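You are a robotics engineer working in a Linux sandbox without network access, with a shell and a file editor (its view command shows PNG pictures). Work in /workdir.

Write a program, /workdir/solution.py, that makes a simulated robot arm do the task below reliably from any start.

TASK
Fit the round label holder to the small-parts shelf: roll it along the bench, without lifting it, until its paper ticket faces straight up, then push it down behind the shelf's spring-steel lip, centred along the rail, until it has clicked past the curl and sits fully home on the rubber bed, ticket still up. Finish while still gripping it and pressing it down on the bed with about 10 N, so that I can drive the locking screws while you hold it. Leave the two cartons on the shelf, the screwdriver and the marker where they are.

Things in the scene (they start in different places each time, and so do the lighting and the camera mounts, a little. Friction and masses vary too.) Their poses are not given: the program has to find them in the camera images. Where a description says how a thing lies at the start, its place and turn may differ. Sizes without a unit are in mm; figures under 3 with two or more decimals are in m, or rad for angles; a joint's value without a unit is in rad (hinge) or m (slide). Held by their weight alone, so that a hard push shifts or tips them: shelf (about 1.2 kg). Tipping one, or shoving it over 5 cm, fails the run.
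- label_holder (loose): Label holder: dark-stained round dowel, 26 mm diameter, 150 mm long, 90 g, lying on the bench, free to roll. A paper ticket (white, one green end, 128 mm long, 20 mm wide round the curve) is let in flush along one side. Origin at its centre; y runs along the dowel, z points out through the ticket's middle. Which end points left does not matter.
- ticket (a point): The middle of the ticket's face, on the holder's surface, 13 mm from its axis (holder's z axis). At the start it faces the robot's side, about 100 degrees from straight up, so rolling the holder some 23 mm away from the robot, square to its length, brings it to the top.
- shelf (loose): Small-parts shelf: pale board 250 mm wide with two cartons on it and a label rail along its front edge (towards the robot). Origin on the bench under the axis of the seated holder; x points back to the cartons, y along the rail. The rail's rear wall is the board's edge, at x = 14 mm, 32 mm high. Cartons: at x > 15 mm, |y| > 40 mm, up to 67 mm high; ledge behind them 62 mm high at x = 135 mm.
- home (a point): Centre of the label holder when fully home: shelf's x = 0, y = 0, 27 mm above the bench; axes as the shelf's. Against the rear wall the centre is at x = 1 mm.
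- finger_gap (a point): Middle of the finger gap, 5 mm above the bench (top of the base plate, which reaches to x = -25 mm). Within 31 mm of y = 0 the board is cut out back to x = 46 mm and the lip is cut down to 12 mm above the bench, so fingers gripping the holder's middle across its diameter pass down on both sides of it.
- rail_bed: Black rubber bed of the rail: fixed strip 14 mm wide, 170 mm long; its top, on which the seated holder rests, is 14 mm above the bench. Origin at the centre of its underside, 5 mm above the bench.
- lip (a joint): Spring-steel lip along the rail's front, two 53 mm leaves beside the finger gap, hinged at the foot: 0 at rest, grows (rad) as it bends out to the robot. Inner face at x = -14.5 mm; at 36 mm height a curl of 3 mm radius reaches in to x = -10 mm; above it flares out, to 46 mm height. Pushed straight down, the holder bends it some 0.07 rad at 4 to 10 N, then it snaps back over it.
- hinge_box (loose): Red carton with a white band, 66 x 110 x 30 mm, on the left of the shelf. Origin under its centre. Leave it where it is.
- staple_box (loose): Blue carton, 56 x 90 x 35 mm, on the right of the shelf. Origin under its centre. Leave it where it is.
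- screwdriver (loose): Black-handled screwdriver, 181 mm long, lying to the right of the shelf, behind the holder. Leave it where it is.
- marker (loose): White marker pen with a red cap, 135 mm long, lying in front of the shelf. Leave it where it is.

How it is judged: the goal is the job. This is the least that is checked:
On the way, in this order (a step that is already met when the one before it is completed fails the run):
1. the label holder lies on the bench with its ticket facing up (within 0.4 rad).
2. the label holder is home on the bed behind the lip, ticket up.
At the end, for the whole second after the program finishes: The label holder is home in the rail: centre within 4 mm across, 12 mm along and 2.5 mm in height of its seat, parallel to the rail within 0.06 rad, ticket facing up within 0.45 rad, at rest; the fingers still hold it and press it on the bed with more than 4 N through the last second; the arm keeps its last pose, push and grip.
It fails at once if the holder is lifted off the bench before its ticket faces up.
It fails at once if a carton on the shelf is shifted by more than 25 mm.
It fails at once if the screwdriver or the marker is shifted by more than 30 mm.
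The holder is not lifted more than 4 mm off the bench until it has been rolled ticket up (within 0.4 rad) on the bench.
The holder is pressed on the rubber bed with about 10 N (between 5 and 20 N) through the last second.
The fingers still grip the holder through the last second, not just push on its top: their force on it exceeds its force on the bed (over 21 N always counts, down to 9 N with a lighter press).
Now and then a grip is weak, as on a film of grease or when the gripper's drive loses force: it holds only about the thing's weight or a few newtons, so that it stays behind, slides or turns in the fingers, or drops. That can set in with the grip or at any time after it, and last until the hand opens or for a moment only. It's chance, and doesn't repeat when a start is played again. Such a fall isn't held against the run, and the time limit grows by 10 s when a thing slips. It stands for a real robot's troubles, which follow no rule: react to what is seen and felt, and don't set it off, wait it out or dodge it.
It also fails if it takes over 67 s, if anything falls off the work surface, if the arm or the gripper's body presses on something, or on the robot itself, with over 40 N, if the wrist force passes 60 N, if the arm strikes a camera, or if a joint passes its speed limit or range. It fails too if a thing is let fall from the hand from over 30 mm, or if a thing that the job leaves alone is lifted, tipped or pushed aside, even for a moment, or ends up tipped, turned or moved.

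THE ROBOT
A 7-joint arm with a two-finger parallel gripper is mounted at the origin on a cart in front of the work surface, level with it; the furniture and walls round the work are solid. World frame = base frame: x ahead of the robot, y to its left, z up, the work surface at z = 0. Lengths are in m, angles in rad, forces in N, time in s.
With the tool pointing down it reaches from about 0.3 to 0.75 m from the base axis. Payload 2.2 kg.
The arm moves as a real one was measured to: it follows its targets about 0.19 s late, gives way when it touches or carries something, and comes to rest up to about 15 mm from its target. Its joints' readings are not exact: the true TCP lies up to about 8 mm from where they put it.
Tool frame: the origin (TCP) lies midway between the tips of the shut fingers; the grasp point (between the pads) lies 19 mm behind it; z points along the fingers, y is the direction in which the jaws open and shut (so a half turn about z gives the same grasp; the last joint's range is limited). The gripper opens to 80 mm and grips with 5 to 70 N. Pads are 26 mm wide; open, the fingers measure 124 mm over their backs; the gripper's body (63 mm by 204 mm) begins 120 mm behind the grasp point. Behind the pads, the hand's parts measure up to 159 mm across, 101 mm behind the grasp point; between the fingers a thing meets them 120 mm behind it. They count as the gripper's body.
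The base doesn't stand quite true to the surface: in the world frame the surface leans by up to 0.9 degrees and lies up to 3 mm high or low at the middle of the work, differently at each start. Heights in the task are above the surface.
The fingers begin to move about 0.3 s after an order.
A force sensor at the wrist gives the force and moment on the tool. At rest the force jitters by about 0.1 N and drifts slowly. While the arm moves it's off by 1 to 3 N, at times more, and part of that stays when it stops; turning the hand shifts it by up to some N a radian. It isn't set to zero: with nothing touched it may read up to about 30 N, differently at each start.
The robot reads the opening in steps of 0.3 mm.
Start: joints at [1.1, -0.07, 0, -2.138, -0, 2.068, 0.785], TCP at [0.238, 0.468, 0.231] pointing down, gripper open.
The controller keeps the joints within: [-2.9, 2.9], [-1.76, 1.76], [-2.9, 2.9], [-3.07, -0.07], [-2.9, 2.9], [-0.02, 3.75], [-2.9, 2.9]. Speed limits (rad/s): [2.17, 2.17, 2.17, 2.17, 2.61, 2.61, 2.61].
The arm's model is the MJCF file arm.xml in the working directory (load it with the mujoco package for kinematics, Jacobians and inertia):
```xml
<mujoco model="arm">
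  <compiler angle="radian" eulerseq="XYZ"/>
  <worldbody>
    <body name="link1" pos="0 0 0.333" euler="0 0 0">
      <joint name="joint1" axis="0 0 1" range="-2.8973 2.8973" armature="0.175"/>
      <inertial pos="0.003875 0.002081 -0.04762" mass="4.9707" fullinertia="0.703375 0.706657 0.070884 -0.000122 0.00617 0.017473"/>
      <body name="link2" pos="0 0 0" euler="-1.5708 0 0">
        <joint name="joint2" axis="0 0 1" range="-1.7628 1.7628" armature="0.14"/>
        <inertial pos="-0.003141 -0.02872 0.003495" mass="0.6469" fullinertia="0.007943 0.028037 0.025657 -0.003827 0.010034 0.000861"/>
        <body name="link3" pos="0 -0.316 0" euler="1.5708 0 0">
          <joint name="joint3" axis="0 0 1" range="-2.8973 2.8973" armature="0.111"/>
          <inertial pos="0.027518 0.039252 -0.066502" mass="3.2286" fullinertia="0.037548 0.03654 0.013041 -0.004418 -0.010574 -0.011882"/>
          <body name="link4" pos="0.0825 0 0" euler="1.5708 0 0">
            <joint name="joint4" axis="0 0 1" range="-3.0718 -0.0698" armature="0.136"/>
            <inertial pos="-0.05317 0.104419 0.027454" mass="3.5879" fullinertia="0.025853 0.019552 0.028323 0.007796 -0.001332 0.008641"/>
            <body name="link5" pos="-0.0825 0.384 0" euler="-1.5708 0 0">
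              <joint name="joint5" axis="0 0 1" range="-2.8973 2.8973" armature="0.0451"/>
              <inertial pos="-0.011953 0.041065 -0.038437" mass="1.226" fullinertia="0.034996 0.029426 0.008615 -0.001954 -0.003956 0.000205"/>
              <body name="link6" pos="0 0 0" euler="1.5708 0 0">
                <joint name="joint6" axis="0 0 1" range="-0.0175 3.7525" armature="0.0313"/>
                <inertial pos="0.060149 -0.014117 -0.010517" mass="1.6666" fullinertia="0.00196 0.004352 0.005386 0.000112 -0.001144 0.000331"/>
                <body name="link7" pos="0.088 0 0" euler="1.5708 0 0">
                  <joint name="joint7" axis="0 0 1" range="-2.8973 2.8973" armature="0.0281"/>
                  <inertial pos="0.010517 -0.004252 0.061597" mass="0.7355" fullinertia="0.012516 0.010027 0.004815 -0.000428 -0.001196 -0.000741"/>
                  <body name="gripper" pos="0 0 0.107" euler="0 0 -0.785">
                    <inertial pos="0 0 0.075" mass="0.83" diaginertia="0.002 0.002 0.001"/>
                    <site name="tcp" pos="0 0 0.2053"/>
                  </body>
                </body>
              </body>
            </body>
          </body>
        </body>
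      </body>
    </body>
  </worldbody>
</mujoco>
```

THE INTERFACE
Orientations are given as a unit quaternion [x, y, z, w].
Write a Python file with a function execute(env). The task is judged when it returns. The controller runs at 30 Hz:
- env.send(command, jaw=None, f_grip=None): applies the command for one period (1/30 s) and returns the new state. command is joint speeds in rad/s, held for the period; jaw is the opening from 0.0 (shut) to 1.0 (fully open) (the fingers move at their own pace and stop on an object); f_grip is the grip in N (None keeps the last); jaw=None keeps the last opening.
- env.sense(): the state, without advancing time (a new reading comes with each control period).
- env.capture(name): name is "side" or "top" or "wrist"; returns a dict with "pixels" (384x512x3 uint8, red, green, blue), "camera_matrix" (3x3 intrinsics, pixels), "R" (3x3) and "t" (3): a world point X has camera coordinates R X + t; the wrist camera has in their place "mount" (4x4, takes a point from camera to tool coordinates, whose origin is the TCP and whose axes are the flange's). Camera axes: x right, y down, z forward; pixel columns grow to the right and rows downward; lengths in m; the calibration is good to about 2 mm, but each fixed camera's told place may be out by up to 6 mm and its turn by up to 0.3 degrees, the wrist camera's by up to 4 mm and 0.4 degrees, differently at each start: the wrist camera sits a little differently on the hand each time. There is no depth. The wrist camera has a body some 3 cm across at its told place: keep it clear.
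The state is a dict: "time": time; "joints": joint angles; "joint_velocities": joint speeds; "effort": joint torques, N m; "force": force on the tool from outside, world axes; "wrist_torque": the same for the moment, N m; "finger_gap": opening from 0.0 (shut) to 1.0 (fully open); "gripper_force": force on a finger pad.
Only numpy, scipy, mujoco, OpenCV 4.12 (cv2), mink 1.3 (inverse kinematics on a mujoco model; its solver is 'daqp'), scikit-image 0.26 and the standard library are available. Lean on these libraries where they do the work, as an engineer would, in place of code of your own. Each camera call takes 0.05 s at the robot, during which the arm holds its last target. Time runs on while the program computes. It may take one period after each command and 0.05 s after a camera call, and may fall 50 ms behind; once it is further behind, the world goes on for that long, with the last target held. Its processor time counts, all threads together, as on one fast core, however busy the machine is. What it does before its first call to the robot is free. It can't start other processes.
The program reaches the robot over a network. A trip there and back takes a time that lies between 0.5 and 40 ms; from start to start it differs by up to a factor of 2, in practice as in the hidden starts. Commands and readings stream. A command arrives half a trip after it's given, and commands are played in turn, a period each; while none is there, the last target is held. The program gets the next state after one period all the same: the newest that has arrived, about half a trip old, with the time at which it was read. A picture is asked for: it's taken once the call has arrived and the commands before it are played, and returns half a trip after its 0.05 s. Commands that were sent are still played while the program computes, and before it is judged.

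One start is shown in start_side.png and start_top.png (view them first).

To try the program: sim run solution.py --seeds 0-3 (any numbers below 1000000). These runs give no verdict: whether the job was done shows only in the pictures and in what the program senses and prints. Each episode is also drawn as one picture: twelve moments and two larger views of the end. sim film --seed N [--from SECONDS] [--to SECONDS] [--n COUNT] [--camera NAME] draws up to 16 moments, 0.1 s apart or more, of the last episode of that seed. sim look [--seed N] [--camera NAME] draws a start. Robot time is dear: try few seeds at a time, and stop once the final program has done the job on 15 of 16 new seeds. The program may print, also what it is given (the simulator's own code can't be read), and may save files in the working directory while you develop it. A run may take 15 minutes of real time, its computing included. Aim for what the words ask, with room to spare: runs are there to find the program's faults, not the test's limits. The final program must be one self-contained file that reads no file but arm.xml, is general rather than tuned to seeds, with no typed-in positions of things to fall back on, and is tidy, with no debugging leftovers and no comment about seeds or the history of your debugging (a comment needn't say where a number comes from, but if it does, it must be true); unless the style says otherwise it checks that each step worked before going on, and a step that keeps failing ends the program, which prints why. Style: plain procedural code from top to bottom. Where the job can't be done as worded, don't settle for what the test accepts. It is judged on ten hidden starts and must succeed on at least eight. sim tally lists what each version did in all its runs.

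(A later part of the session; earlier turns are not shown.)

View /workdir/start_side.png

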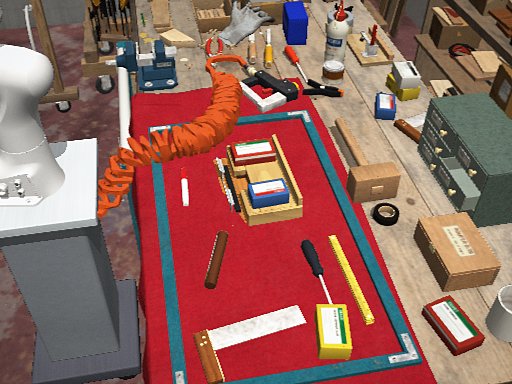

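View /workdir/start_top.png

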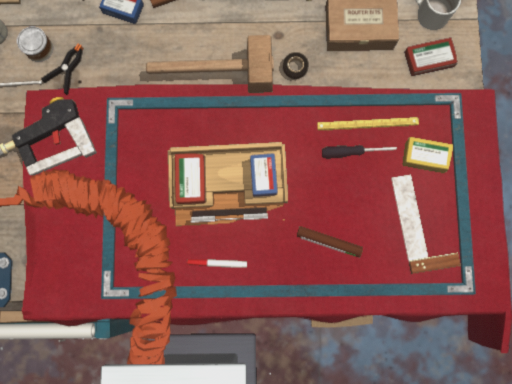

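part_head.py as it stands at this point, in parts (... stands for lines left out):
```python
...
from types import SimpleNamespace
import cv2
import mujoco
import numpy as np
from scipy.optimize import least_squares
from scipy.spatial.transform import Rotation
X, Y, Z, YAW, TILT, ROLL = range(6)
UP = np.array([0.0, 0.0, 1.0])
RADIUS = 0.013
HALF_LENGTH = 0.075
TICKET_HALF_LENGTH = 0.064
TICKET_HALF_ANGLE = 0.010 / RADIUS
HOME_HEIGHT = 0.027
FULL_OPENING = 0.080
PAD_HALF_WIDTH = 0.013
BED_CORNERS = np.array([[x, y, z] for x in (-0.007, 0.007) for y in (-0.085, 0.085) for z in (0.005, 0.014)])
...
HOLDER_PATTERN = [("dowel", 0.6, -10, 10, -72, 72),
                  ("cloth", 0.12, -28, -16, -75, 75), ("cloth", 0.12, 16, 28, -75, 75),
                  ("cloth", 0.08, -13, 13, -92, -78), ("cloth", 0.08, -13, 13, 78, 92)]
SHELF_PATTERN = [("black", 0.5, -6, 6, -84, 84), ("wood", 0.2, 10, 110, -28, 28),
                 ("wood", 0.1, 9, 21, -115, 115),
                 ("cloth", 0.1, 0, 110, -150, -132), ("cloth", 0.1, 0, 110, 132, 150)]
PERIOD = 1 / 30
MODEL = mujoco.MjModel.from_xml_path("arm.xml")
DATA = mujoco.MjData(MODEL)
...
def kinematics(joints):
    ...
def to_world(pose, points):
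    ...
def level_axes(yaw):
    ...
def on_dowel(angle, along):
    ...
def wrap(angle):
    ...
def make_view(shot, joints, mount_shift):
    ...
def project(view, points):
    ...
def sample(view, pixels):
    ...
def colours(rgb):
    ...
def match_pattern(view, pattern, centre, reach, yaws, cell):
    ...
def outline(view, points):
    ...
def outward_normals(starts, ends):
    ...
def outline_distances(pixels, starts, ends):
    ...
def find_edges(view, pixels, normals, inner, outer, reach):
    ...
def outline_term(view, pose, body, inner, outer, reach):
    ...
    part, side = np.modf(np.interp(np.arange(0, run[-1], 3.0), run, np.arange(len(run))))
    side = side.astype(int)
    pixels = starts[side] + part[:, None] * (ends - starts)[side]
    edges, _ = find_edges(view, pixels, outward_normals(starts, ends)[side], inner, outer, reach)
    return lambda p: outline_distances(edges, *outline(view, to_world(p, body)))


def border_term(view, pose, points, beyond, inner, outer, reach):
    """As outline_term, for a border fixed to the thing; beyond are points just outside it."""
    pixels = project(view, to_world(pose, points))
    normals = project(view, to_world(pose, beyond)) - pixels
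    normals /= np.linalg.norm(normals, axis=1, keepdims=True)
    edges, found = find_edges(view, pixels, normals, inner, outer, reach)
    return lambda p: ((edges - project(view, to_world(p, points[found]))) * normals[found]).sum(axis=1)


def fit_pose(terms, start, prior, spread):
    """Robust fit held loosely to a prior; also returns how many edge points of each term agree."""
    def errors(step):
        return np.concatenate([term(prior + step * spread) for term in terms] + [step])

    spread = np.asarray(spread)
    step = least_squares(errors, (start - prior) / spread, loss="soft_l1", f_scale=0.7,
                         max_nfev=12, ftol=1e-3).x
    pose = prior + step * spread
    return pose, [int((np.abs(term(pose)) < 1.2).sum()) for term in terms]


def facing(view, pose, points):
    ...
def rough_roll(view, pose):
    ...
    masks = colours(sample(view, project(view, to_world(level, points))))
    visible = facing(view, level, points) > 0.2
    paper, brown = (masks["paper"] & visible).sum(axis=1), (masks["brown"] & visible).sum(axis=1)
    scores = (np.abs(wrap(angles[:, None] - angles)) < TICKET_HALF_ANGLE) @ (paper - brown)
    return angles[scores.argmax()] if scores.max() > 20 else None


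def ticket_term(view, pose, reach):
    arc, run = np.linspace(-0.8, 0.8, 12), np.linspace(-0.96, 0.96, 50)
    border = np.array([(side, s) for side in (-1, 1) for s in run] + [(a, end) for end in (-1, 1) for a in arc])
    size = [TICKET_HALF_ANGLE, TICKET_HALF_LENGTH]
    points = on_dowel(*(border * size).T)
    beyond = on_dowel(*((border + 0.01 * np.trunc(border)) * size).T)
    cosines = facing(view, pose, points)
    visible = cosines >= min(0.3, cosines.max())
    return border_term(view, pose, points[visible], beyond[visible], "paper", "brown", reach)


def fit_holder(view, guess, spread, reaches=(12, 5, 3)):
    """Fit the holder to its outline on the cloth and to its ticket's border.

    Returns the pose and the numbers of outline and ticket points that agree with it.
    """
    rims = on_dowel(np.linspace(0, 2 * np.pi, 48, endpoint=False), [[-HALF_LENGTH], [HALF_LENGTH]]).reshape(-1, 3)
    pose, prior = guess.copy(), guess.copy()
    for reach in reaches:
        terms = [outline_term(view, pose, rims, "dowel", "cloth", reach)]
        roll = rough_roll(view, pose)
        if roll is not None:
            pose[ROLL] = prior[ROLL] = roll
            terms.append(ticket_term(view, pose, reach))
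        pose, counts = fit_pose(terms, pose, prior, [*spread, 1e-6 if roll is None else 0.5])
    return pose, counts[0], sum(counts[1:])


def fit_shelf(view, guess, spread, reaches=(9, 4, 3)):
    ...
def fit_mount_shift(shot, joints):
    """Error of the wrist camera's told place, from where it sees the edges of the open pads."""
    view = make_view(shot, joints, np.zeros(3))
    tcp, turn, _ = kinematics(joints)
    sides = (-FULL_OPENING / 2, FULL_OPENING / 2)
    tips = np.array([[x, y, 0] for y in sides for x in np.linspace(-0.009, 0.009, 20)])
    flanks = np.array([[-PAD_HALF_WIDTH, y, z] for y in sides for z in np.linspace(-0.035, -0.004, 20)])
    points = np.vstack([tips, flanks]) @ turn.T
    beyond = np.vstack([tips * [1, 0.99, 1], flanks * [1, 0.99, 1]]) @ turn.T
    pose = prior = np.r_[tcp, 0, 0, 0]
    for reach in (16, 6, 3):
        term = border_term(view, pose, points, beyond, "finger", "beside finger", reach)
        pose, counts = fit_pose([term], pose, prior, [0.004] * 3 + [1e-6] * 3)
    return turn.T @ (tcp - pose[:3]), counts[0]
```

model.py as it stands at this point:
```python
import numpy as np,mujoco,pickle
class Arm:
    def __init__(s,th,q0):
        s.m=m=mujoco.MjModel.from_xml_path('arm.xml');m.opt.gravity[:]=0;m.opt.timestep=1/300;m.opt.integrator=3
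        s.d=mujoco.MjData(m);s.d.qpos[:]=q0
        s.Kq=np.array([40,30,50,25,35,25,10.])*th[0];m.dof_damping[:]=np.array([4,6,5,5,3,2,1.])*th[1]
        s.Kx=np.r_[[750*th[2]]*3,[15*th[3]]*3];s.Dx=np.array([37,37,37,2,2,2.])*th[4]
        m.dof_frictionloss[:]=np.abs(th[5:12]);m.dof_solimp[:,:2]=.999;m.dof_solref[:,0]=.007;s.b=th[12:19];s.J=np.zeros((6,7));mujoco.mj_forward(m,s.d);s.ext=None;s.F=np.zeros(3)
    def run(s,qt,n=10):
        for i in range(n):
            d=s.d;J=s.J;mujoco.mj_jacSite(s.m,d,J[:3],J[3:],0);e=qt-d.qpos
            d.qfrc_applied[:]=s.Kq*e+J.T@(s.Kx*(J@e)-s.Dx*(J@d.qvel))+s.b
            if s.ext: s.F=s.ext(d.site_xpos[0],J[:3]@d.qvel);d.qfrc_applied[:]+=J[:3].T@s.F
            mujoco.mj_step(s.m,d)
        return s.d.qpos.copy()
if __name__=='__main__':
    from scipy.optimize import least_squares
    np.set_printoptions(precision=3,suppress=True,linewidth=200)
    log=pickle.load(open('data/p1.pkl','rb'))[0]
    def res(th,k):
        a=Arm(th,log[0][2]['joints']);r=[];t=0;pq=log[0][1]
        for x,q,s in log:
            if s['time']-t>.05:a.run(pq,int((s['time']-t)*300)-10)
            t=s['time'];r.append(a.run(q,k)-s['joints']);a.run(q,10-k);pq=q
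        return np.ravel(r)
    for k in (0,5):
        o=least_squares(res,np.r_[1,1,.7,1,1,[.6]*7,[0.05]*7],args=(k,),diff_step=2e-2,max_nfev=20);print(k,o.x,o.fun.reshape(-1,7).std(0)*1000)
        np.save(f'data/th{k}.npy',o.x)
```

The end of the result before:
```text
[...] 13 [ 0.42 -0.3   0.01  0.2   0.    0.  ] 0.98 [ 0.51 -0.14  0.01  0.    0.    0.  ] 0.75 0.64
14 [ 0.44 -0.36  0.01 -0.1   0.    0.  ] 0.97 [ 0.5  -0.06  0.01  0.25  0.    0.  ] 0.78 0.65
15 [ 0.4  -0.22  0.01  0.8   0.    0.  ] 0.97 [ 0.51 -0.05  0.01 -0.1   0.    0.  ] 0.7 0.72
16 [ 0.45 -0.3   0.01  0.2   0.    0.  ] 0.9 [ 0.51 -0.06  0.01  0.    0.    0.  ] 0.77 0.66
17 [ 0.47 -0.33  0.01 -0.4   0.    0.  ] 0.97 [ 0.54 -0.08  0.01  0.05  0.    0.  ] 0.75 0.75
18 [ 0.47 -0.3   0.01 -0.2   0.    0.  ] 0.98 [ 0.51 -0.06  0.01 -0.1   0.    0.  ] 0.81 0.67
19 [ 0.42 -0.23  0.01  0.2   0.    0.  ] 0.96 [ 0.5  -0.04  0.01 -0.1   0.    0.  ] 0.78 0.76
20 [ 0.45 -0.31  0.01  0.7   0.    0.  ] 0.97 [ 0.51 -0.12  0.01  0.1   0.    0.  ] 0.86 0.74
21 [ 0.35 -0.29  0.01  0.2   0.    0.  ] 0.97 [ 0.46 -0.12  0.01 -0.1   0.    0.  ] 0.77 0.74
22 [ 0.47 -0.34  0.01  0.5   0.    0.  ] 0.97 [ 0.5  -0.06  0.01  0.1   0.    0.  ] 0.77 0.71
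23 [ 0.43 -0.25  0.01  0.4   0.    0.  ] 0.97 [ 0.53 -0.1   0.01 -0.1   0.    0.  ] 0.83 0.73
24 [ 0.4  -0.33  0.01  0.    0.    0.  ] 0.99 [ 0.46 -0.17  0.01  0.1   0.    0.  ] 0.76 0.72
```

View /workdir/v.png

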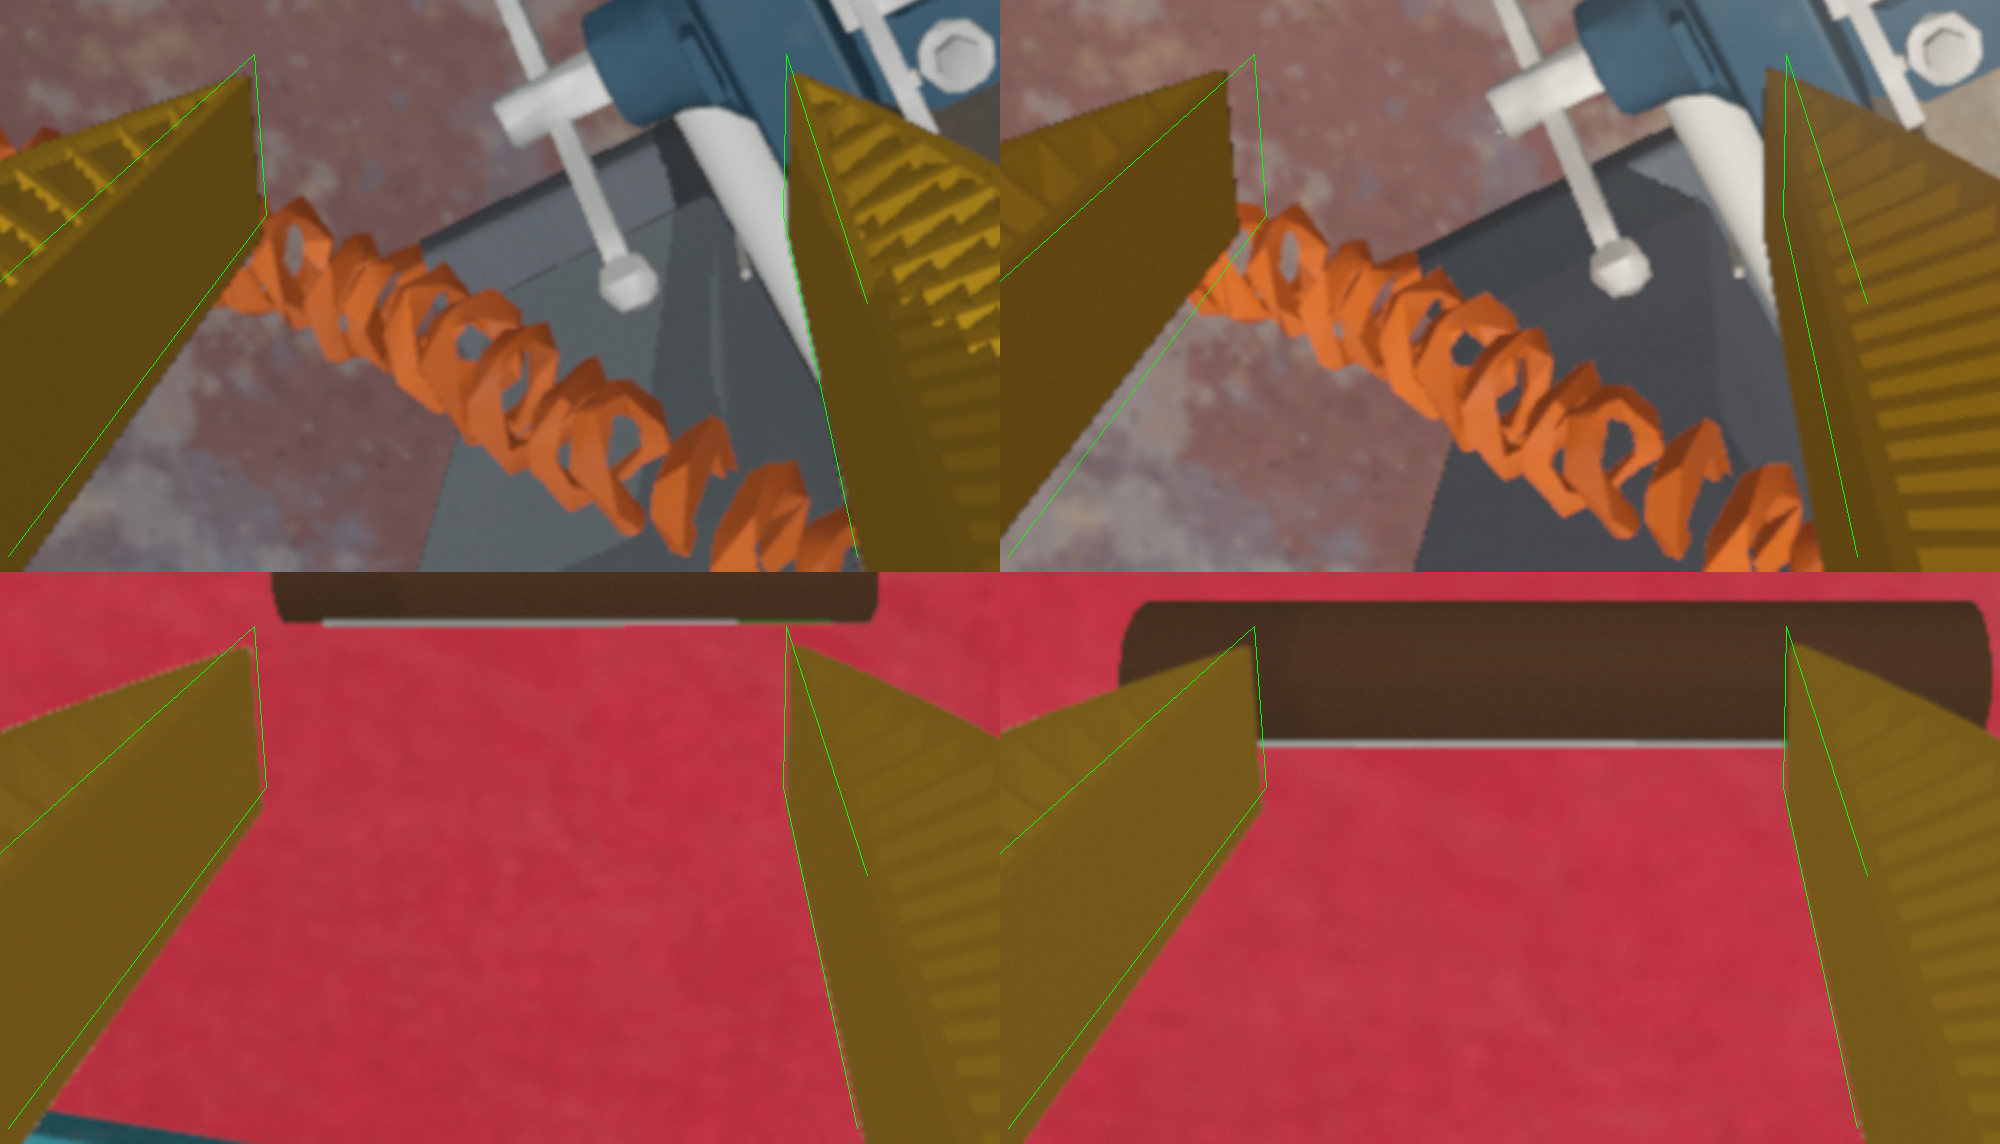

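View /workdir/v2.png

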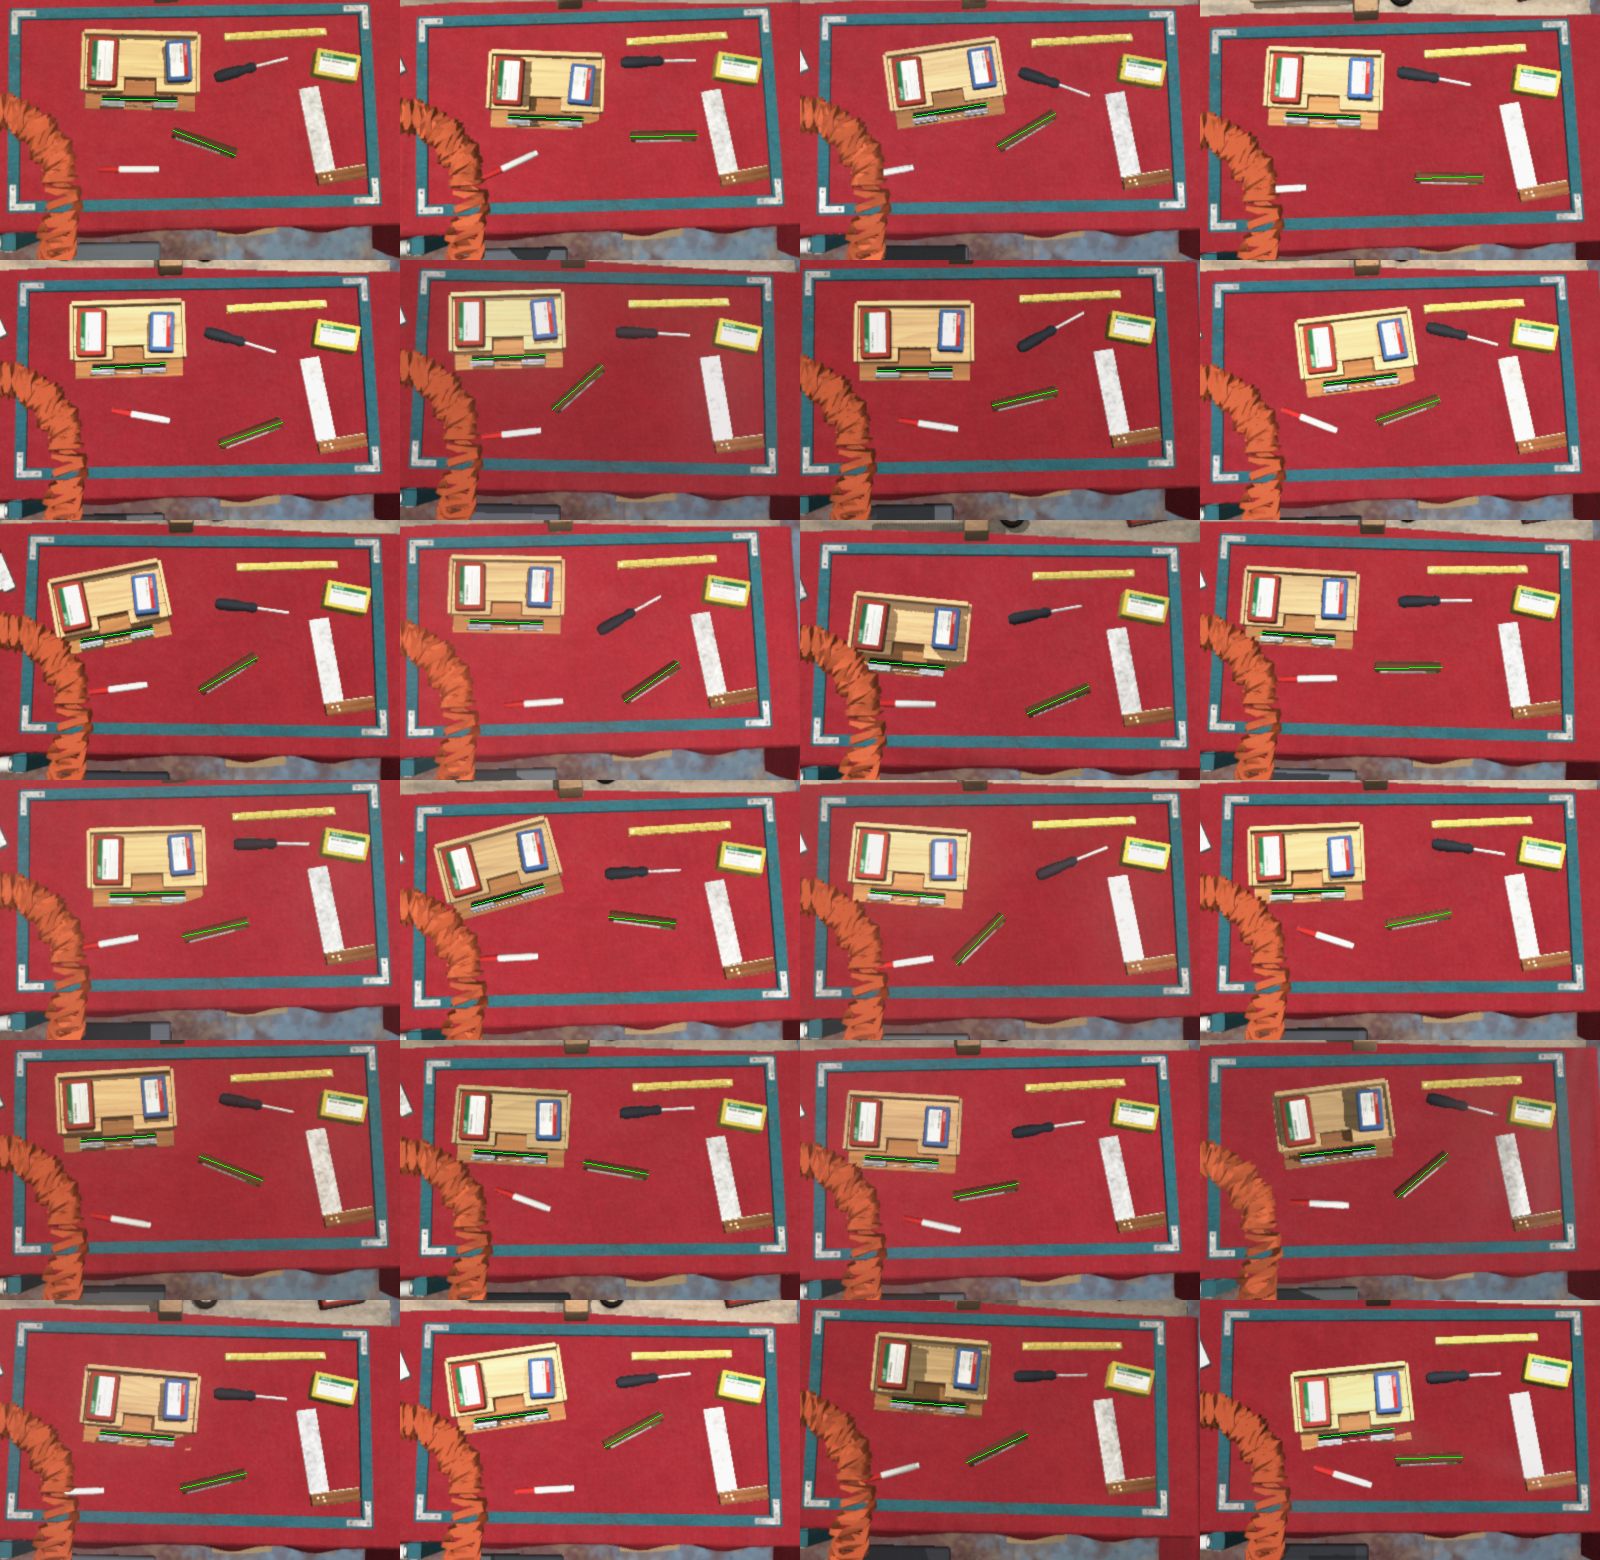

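```bash
cd /workdir; for s in $(seq 1 16); do f=$(sim look --seed $s --camera wrist | awk '{print $2}'); cp $f data/wrist_$s.png; done
cat > draw.py <<'E'
from part_head import *
def draw(v,h=None,sh=None,k=2):
    im=cv2.resize((v.rgb*255).astype(np.uint8),None,fx=k,fy=k,interpolation=cv2.INTER_CUBIC)
    def pl(P,c):cv2.polylines(im,[np.round((P*k+(k-1)/2)*16).astype(np.int32)],True,c,1,cv2.LINE_AA,4)
    if h is not None:
        rims = on_dowel(np.linspace(0, 2 * np.pi, 48, endpoint=False), [[-HALF_LENGTH], [HALF_LENGTH]]).reshape(-1, 3)
        pl(outline(v,to_world(h,rims))[0],(0,255,0));a=np.linspace(-1,1,10)*TICKET_HALF_ANGLE
        pl(project(v,to_world(h,np.vstack([on_dowel(a,-.064),on_dowel(-a,.064)]))),(0,100,255))
    if sh is not None:pl(outline(v,to_world(sh,BED_CORNERS))[0],(0,255,255))
    return im
E
cat > t2.py <<'E'
from draw import *
import pickle,time,glob
np.set_printoptions(precision=1,suppress=True,linewidth=200)
log,pics,side,top=pickle.load(open('data/p1.pkl','rb'))
d=pickle.load(open('data/p0_170663.pkl','rb'))
A=[]
for s in range(1,17):
    c=dict(d['wrist'],pixels=cv2.imread(f'data/wrist_{s}.png')[...,::-1].copy());m,n=fit_mount_shift(c,d['s']['joints']);print(s,m*1000,n);A.append(m*1000)
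print(np.mean(A,0),np.std(A,0))
for i in(0,4,3):
    m,n=fit_mount_shift(pics[i],pics[i]['s']['joints']);print(m*1000,n)
ims=[]
for i,c in enumerate(pics):
    v=make_view(c,c['s']['joints'],m);t=time.time()
    if i<3:
        g,sc=match_pattern(v,SHELF_PATTERN,np.array([.54,-.1,.014]),.03,np.arange(-.2,.01,.025),.0015);g[2]=0;t1=time.time()
        p,n=fit_shelf(v,g,[.005,.005,.004,.05]);ims.append(draw(v,sh=p))
    else:
        g,sc=match_pattern(v,HOLDER_PATTERN,np.array([.5,-.34,.013]),.03,np.arange(0.1,.3,.025),.0015);t1=time.time()
        p,*n=fit_holder(v,g,[.005,.005,.004,.05,.01]);ims.append(draw(v,h=p))
    print(i,g*1000,round(sc,2),p*1000,n,round(t1-t,3),round(time.time()-t1,3))
ims=[i[50:,100:750] for i in ims];ims.append(ims[0])
cv2.imwrite('v.png',np.vstack([np.hstack(ims[i:i+3]) for i in (0,3,6)])[...,::-1])
E
python t2.py
```

View /workdir/v.png

```text
1 [ 0.9  3.4 -1.3] 31
2 [ 0.6 -0.  -4.8] 26
3 [-0.5  0.6  3.3] 77
4 [-1.5 -3.9 13.9] 36
5 [-0.6 -0.8  8.1] 10
6 [-0.4 -0.6  2.4] 52
7 [-0.2  1.6  1.3] 58
8 [-0.1  1.9  0.6] 60
9 [ 0.4  1.2 -1.9] 10
10 [ 1.1  3.2 -3.8] 47
11 [ 0.6 -0.7 -6.1] 25
12 [-0.7  1.   7. ] 61
13 [-0.5 -1.4  2.4] 53
14 [ 0.1  0.9 -0.2] 20
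15 [ 2.3  7.2 -1.1] 13
16 [0.1 2.5 0.4] 20
[0.1 1.  1.3] [0.9 2.4 4.9]
[ 0.5 -0.7 -5.6] 57
[ 0.5 -0.5 -3.9] 42
[ 0.6 -0.7 -5.6] 53
0 [ 539.9 -121.1    0.   -75.     0.     0. ] 0.82 [ 540.9 -116.6   10.6  -91.    -0.     0. ] 137 0.082 0.031
1 [ 542.1 -112.2    0.   -75.     0.     0. ] 0.72 [ 542.6 -112.5   10.6  -85.2   -0.     0. ] 176 0.077 0.029
2 [ 542.8 -101.8    0.  -100.     0.     0. ] 0.55 [ 543.6 -101.9    8.8  -82.4    0.     0. ] 112 0.08 0.025
3 [ 498.7 -348.    13.   225.     0.     0. ] 0.98 [  499.1  -348.1    19.3   207.      4.7 -1623.8] [122, 42] 0.024 0.048
4 [ 502.1 -350.3   13.   200.     0.     0. ] 0.82 [  501.3  -346.5    21.5   210.7     6.3 -1558.2] [160, 37] 0.023 0.058
5 [ 505.7 -351.5   13.   100.     0.     0. ] 0.55 [ 500.9 -346.9   20.8  204.4    8.6   -0. ] [106, 0] 0.024 0.041
6 [ 502.1 -350.3   13.   200.     0.     0. ] 0.69 [  501.3  -346.6    20.9   207.6     4.9 -1611.2] [132, 26] 0.024 0.061
7 [ 503.  -353.2   13.   225.     0.     0. ] 0.95 [  503.5  -348.7    23.4   204.1    23.5 -1617.5] [209, 52] 0.025 0.07
```

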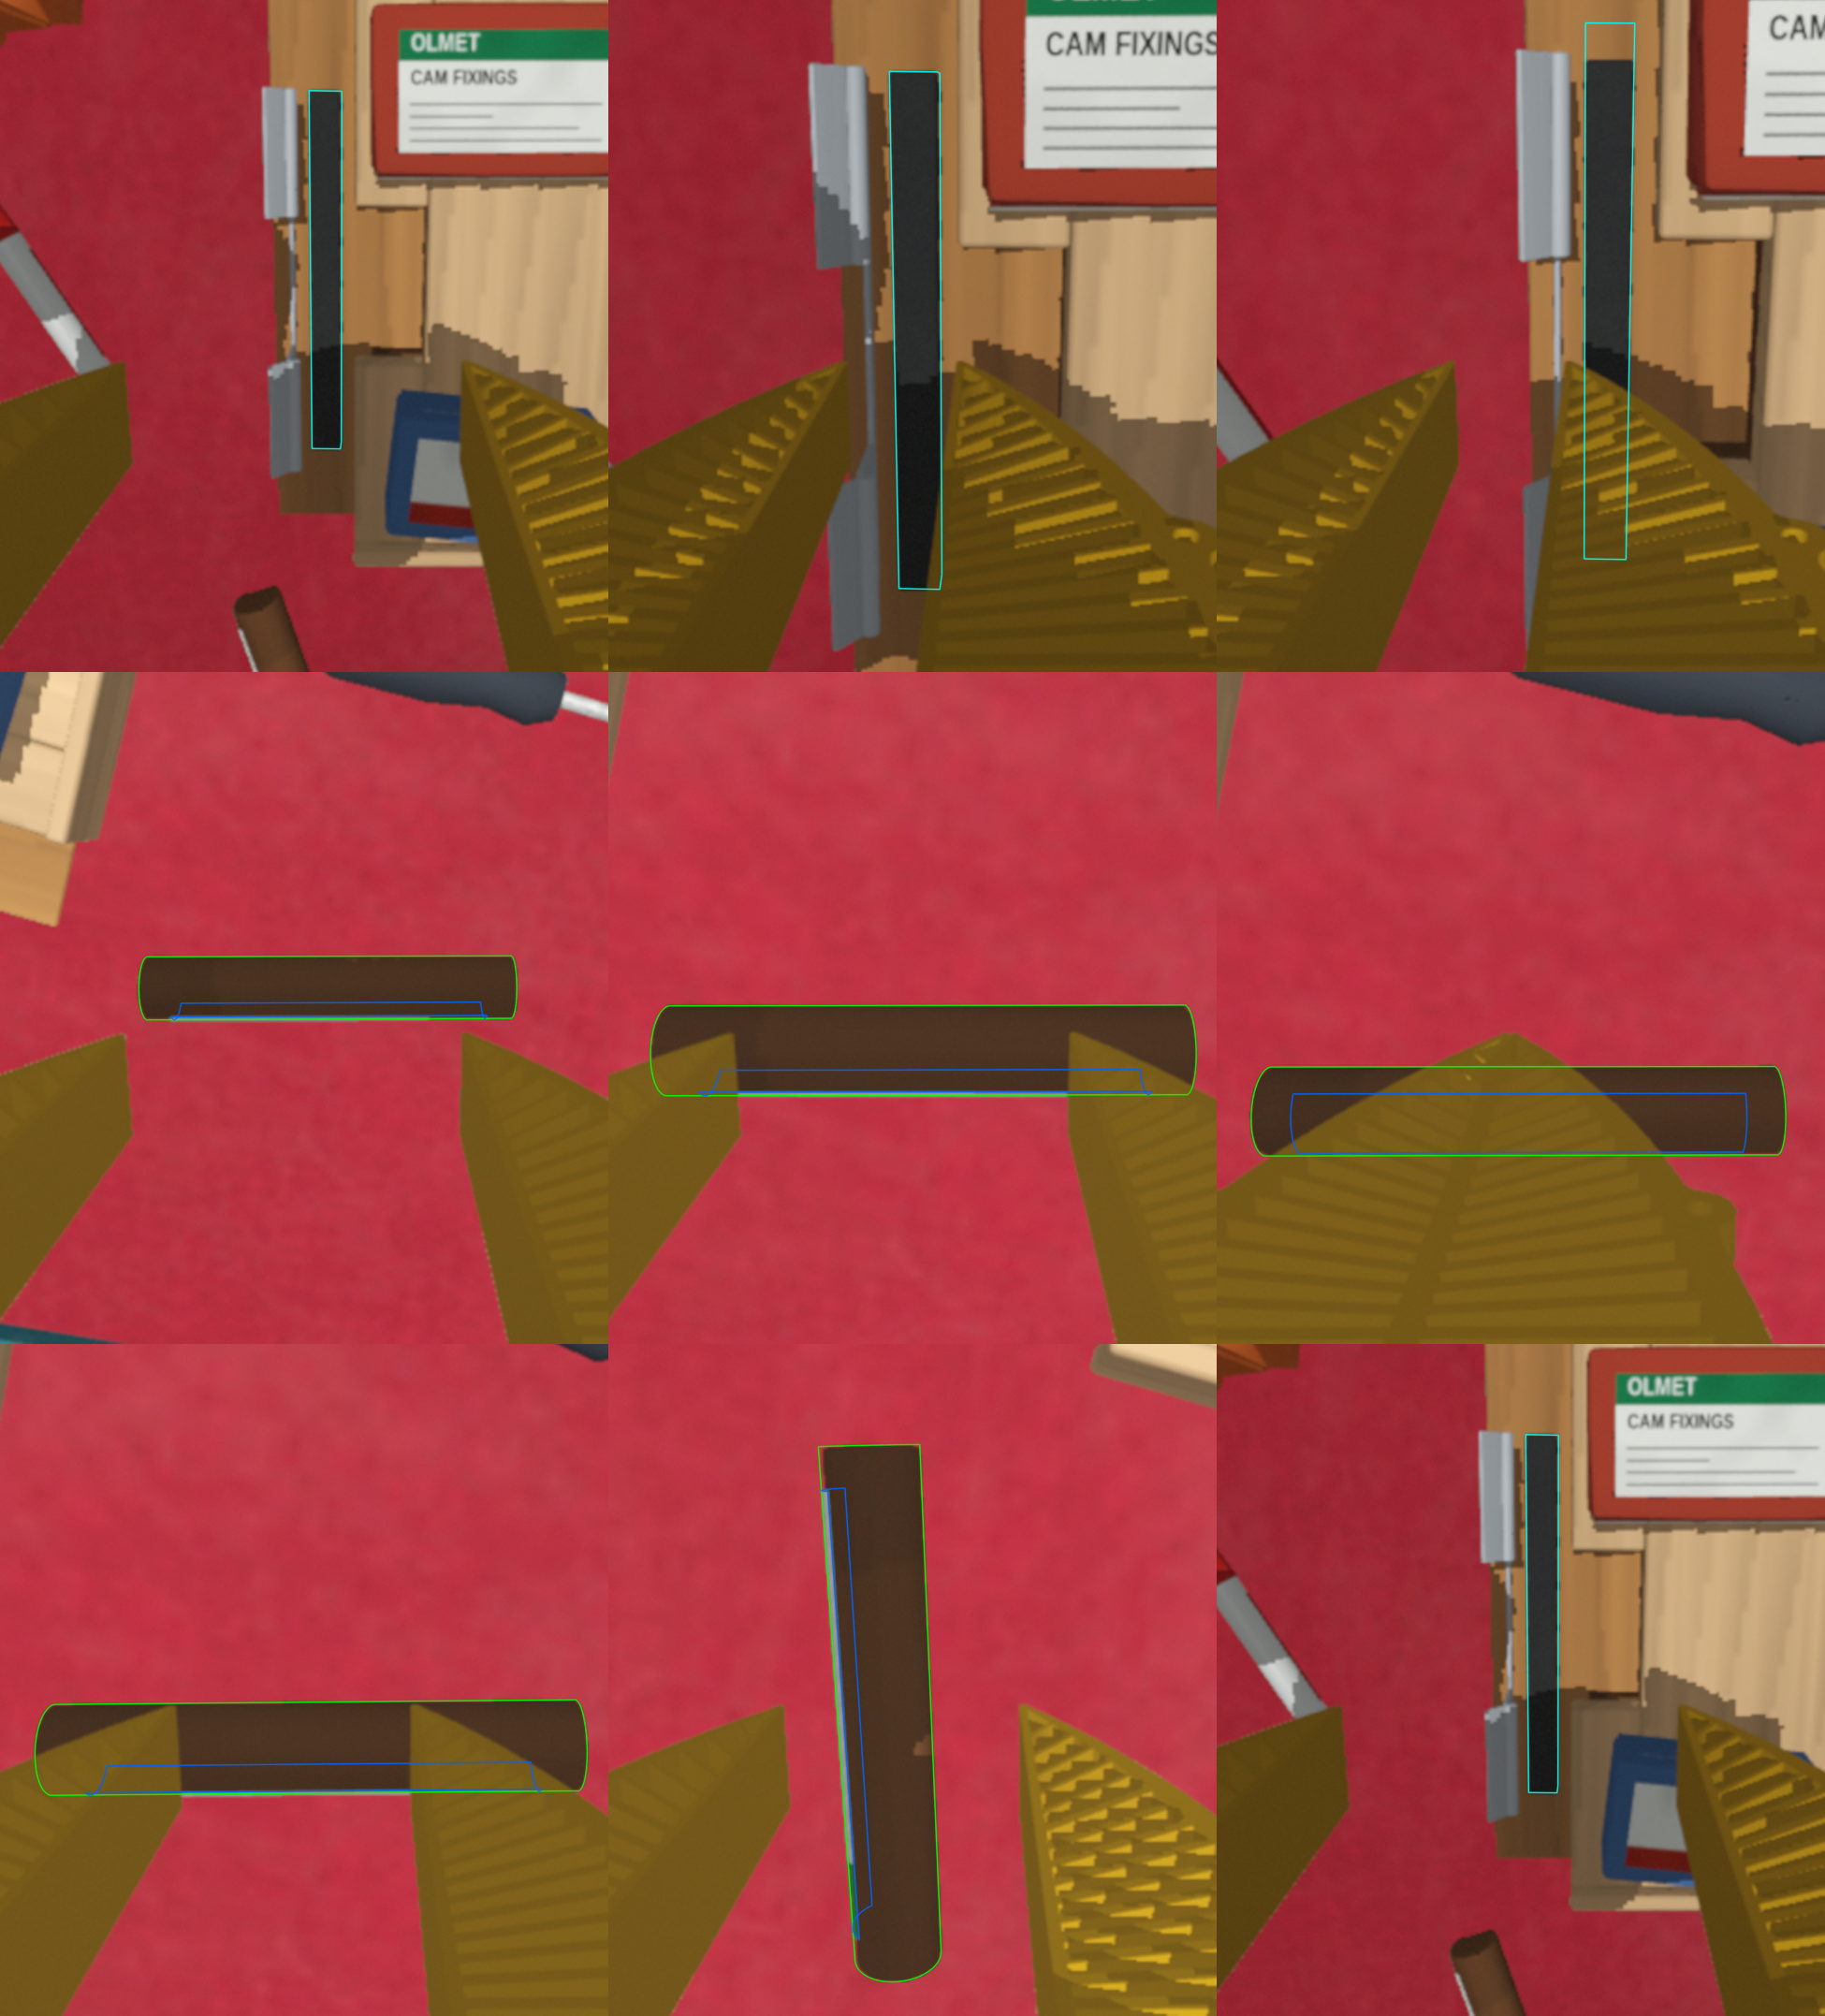

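```bash
cd /workdir; python - <<'E'
s=open('part_head.py').read()
a=s.index('def border_term');b=s.index('def fit_pose')
s=s[:a]+'''def border_term(view, pose, points, tangents, inner, outer, reach):
    """As outline_term, for points of a border fixed to the thing, with clockwise tangents."""
    pixels = project(view, to_world(pose, points))
    normals = outward_normals(pixels, project(view, to_world(pose, points + 1e-4 * tangents)))
    edges, found = find_edges(view, pixels, normals, inner, outer, reach)
    return lambda p: ((edges - project(view, to_world(p, points[found]))) * normals[found]).sum(axis=1)


'''+s[b:]
a=s.index('def ticket_term');b=s.index('def fit_holder')
s=s[:a]+'''def ticket_term(view, pose, reach):
    arc, run = np.linspace(-0.8, 0.8, 12), np.linspace(-0.96, 0.96, 50)
    border = np.array([(side, s) for side in (-1, 1) for s in run] + [(a, end) for end in (-1, 1) for a in arc])
    onward = np.trunc(border)[:, ::-1] * [1, -1]
    size = [TICKET_HALF_ANGLE, TICKET_HALF_LENGTH]
    points = on_dowel(*(border * size).T)
    tangents = (on_dowel(*((border + 0.01 * onward) * size).T) - points) / 1e-4
    cosines = facing(view, pose, points)
    visible = cosines >= min(0.3, cosines.max())
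    return border_term(view, pose, points[visible], tangents[visible], "paper", "brown", reach)


'''+s[b:]
a=s.index('    sides = (-FULL');b=s.index('        pose, counts = fit_pose([term], pose, prior, [0.004]')
s=s[:a]+'''    sides, half = (-1, 1), FULL_OPENING / 2
    tips = [([x, side * half, 0], [side, 0, 0]) for side in sides for x in np.linspace(-0.009, 0.007, 20)]
    flanks = [([-PAD_HALF_WIDTH, side * half, z], [0, 0, side])
              for side in sides for z in np.linspace(-0.07, -0.005, 40)]
    points, tangents = np.array(tips + flanks).transpose(1, 0, 2) @ turn.T
    pose = prior = np.r_[tcp, 0, 0, 0]
    for reach in (20, 6, 3):
        term = border_term(view, pose, points, tangents, "finger", "beside finger", reach)
'''+s[b:]
s=s.replace('max_nfev=12','max_nfev=20')
open('part_head.py','w').write(s)
E
python t2.py; python -c "
import cv2,numpy as np
im=[cv2.imread(f'data/wrist_{s}.png') for s in range(1,17)]
cv2.imwrite('v.png',np.vstack([np.hstack(im[i:i+4]) for i in range(0,16,4)]))"
```

View /workdir/v.png

```text
1 [1.4 3.3 3.1] 104
2 [2.5 0.1 0.9] 119
3 [-0.4  0.6  4.2] 118
4 [-1.   0.5 -0.5] 77
5 [-3.4 -0.3  0.4] 119
6 [ 0.  -0.6  5.2] 117
7 [0.1 1.7 3. ] 119
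8 [0.5 2.  2.5] 120
9 [-0.2 -0.9  2.7] 78
10 [2.1 3.2 0.6] 118
11 [ 2.7 -0.6  0. ] 120
12 [-1.5  1.   5. ] 119
13 [-0.2 -1.4  2.9] 93
14 [ 1.4 -0.2  3.1] 83
15 [-0.6  4.3  4.7] 83
16 [1.9 1.4 3.5] 78
[0.3 0.9 2.6] [1.6 1.6 1.8]
[ 2.2 -0.5  3.6] 120
[ 2.2 -0.5  3.5] 120
[ 2.2 -0.5  3.8] 120
0 [ 540.7 -122.7    0.  -100.     0.     0. ] 0.81 [ 541.2 -115.2    1.4  -91.    -0.     0. ] 137 0.084 0.026
1 [ 541.9 -110.7    0.  -100.     0.     0. ] 0.69 [ 542.8 -111.1    1.4  -85.2   -0.     0. ] 176 0.086 0.024
2 [ 543.3  -97.3    0.  -100.     0.     0. ] 0.53 [543.9 -97.4   0.2 -82.8  -0.    0. ] 113 0.08 0.021
3 [ 501.7 -347.3   13.   225.     0.     0. ] 0.99 [  500.8  -348.1    10.8   208.2     2.7 -1594.3] [140, 41] 0.023 0.052
4 [ 504.6 -346.6   13.   225.     0.     0. ] 0.83 [  502.8  -346.     13.    217.7   -20.9 -1539.7] [175, 37] 0.024 0.053
5 [ 505.9 -346.5   13.   200.     0.     0. ] 0.58 [ 502.5 -346.7   11.7  205.9    3.9   -0. ] [116, 0] 0.025 0.034
6 [ 505.9 -346.5   13.   200.     0.     0. ] 0.71 [  502.8  -346.4    11.8   209.      0.5 -1593.6] [126, 25] 0.025 0.051
7 [ 505.  -349.7   13.   200.     0.     0. ] 0.99 [  503.3  -347.1    14.3   203.9    25.1 -1610.1] [209, 51] 0.022 0.052
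```

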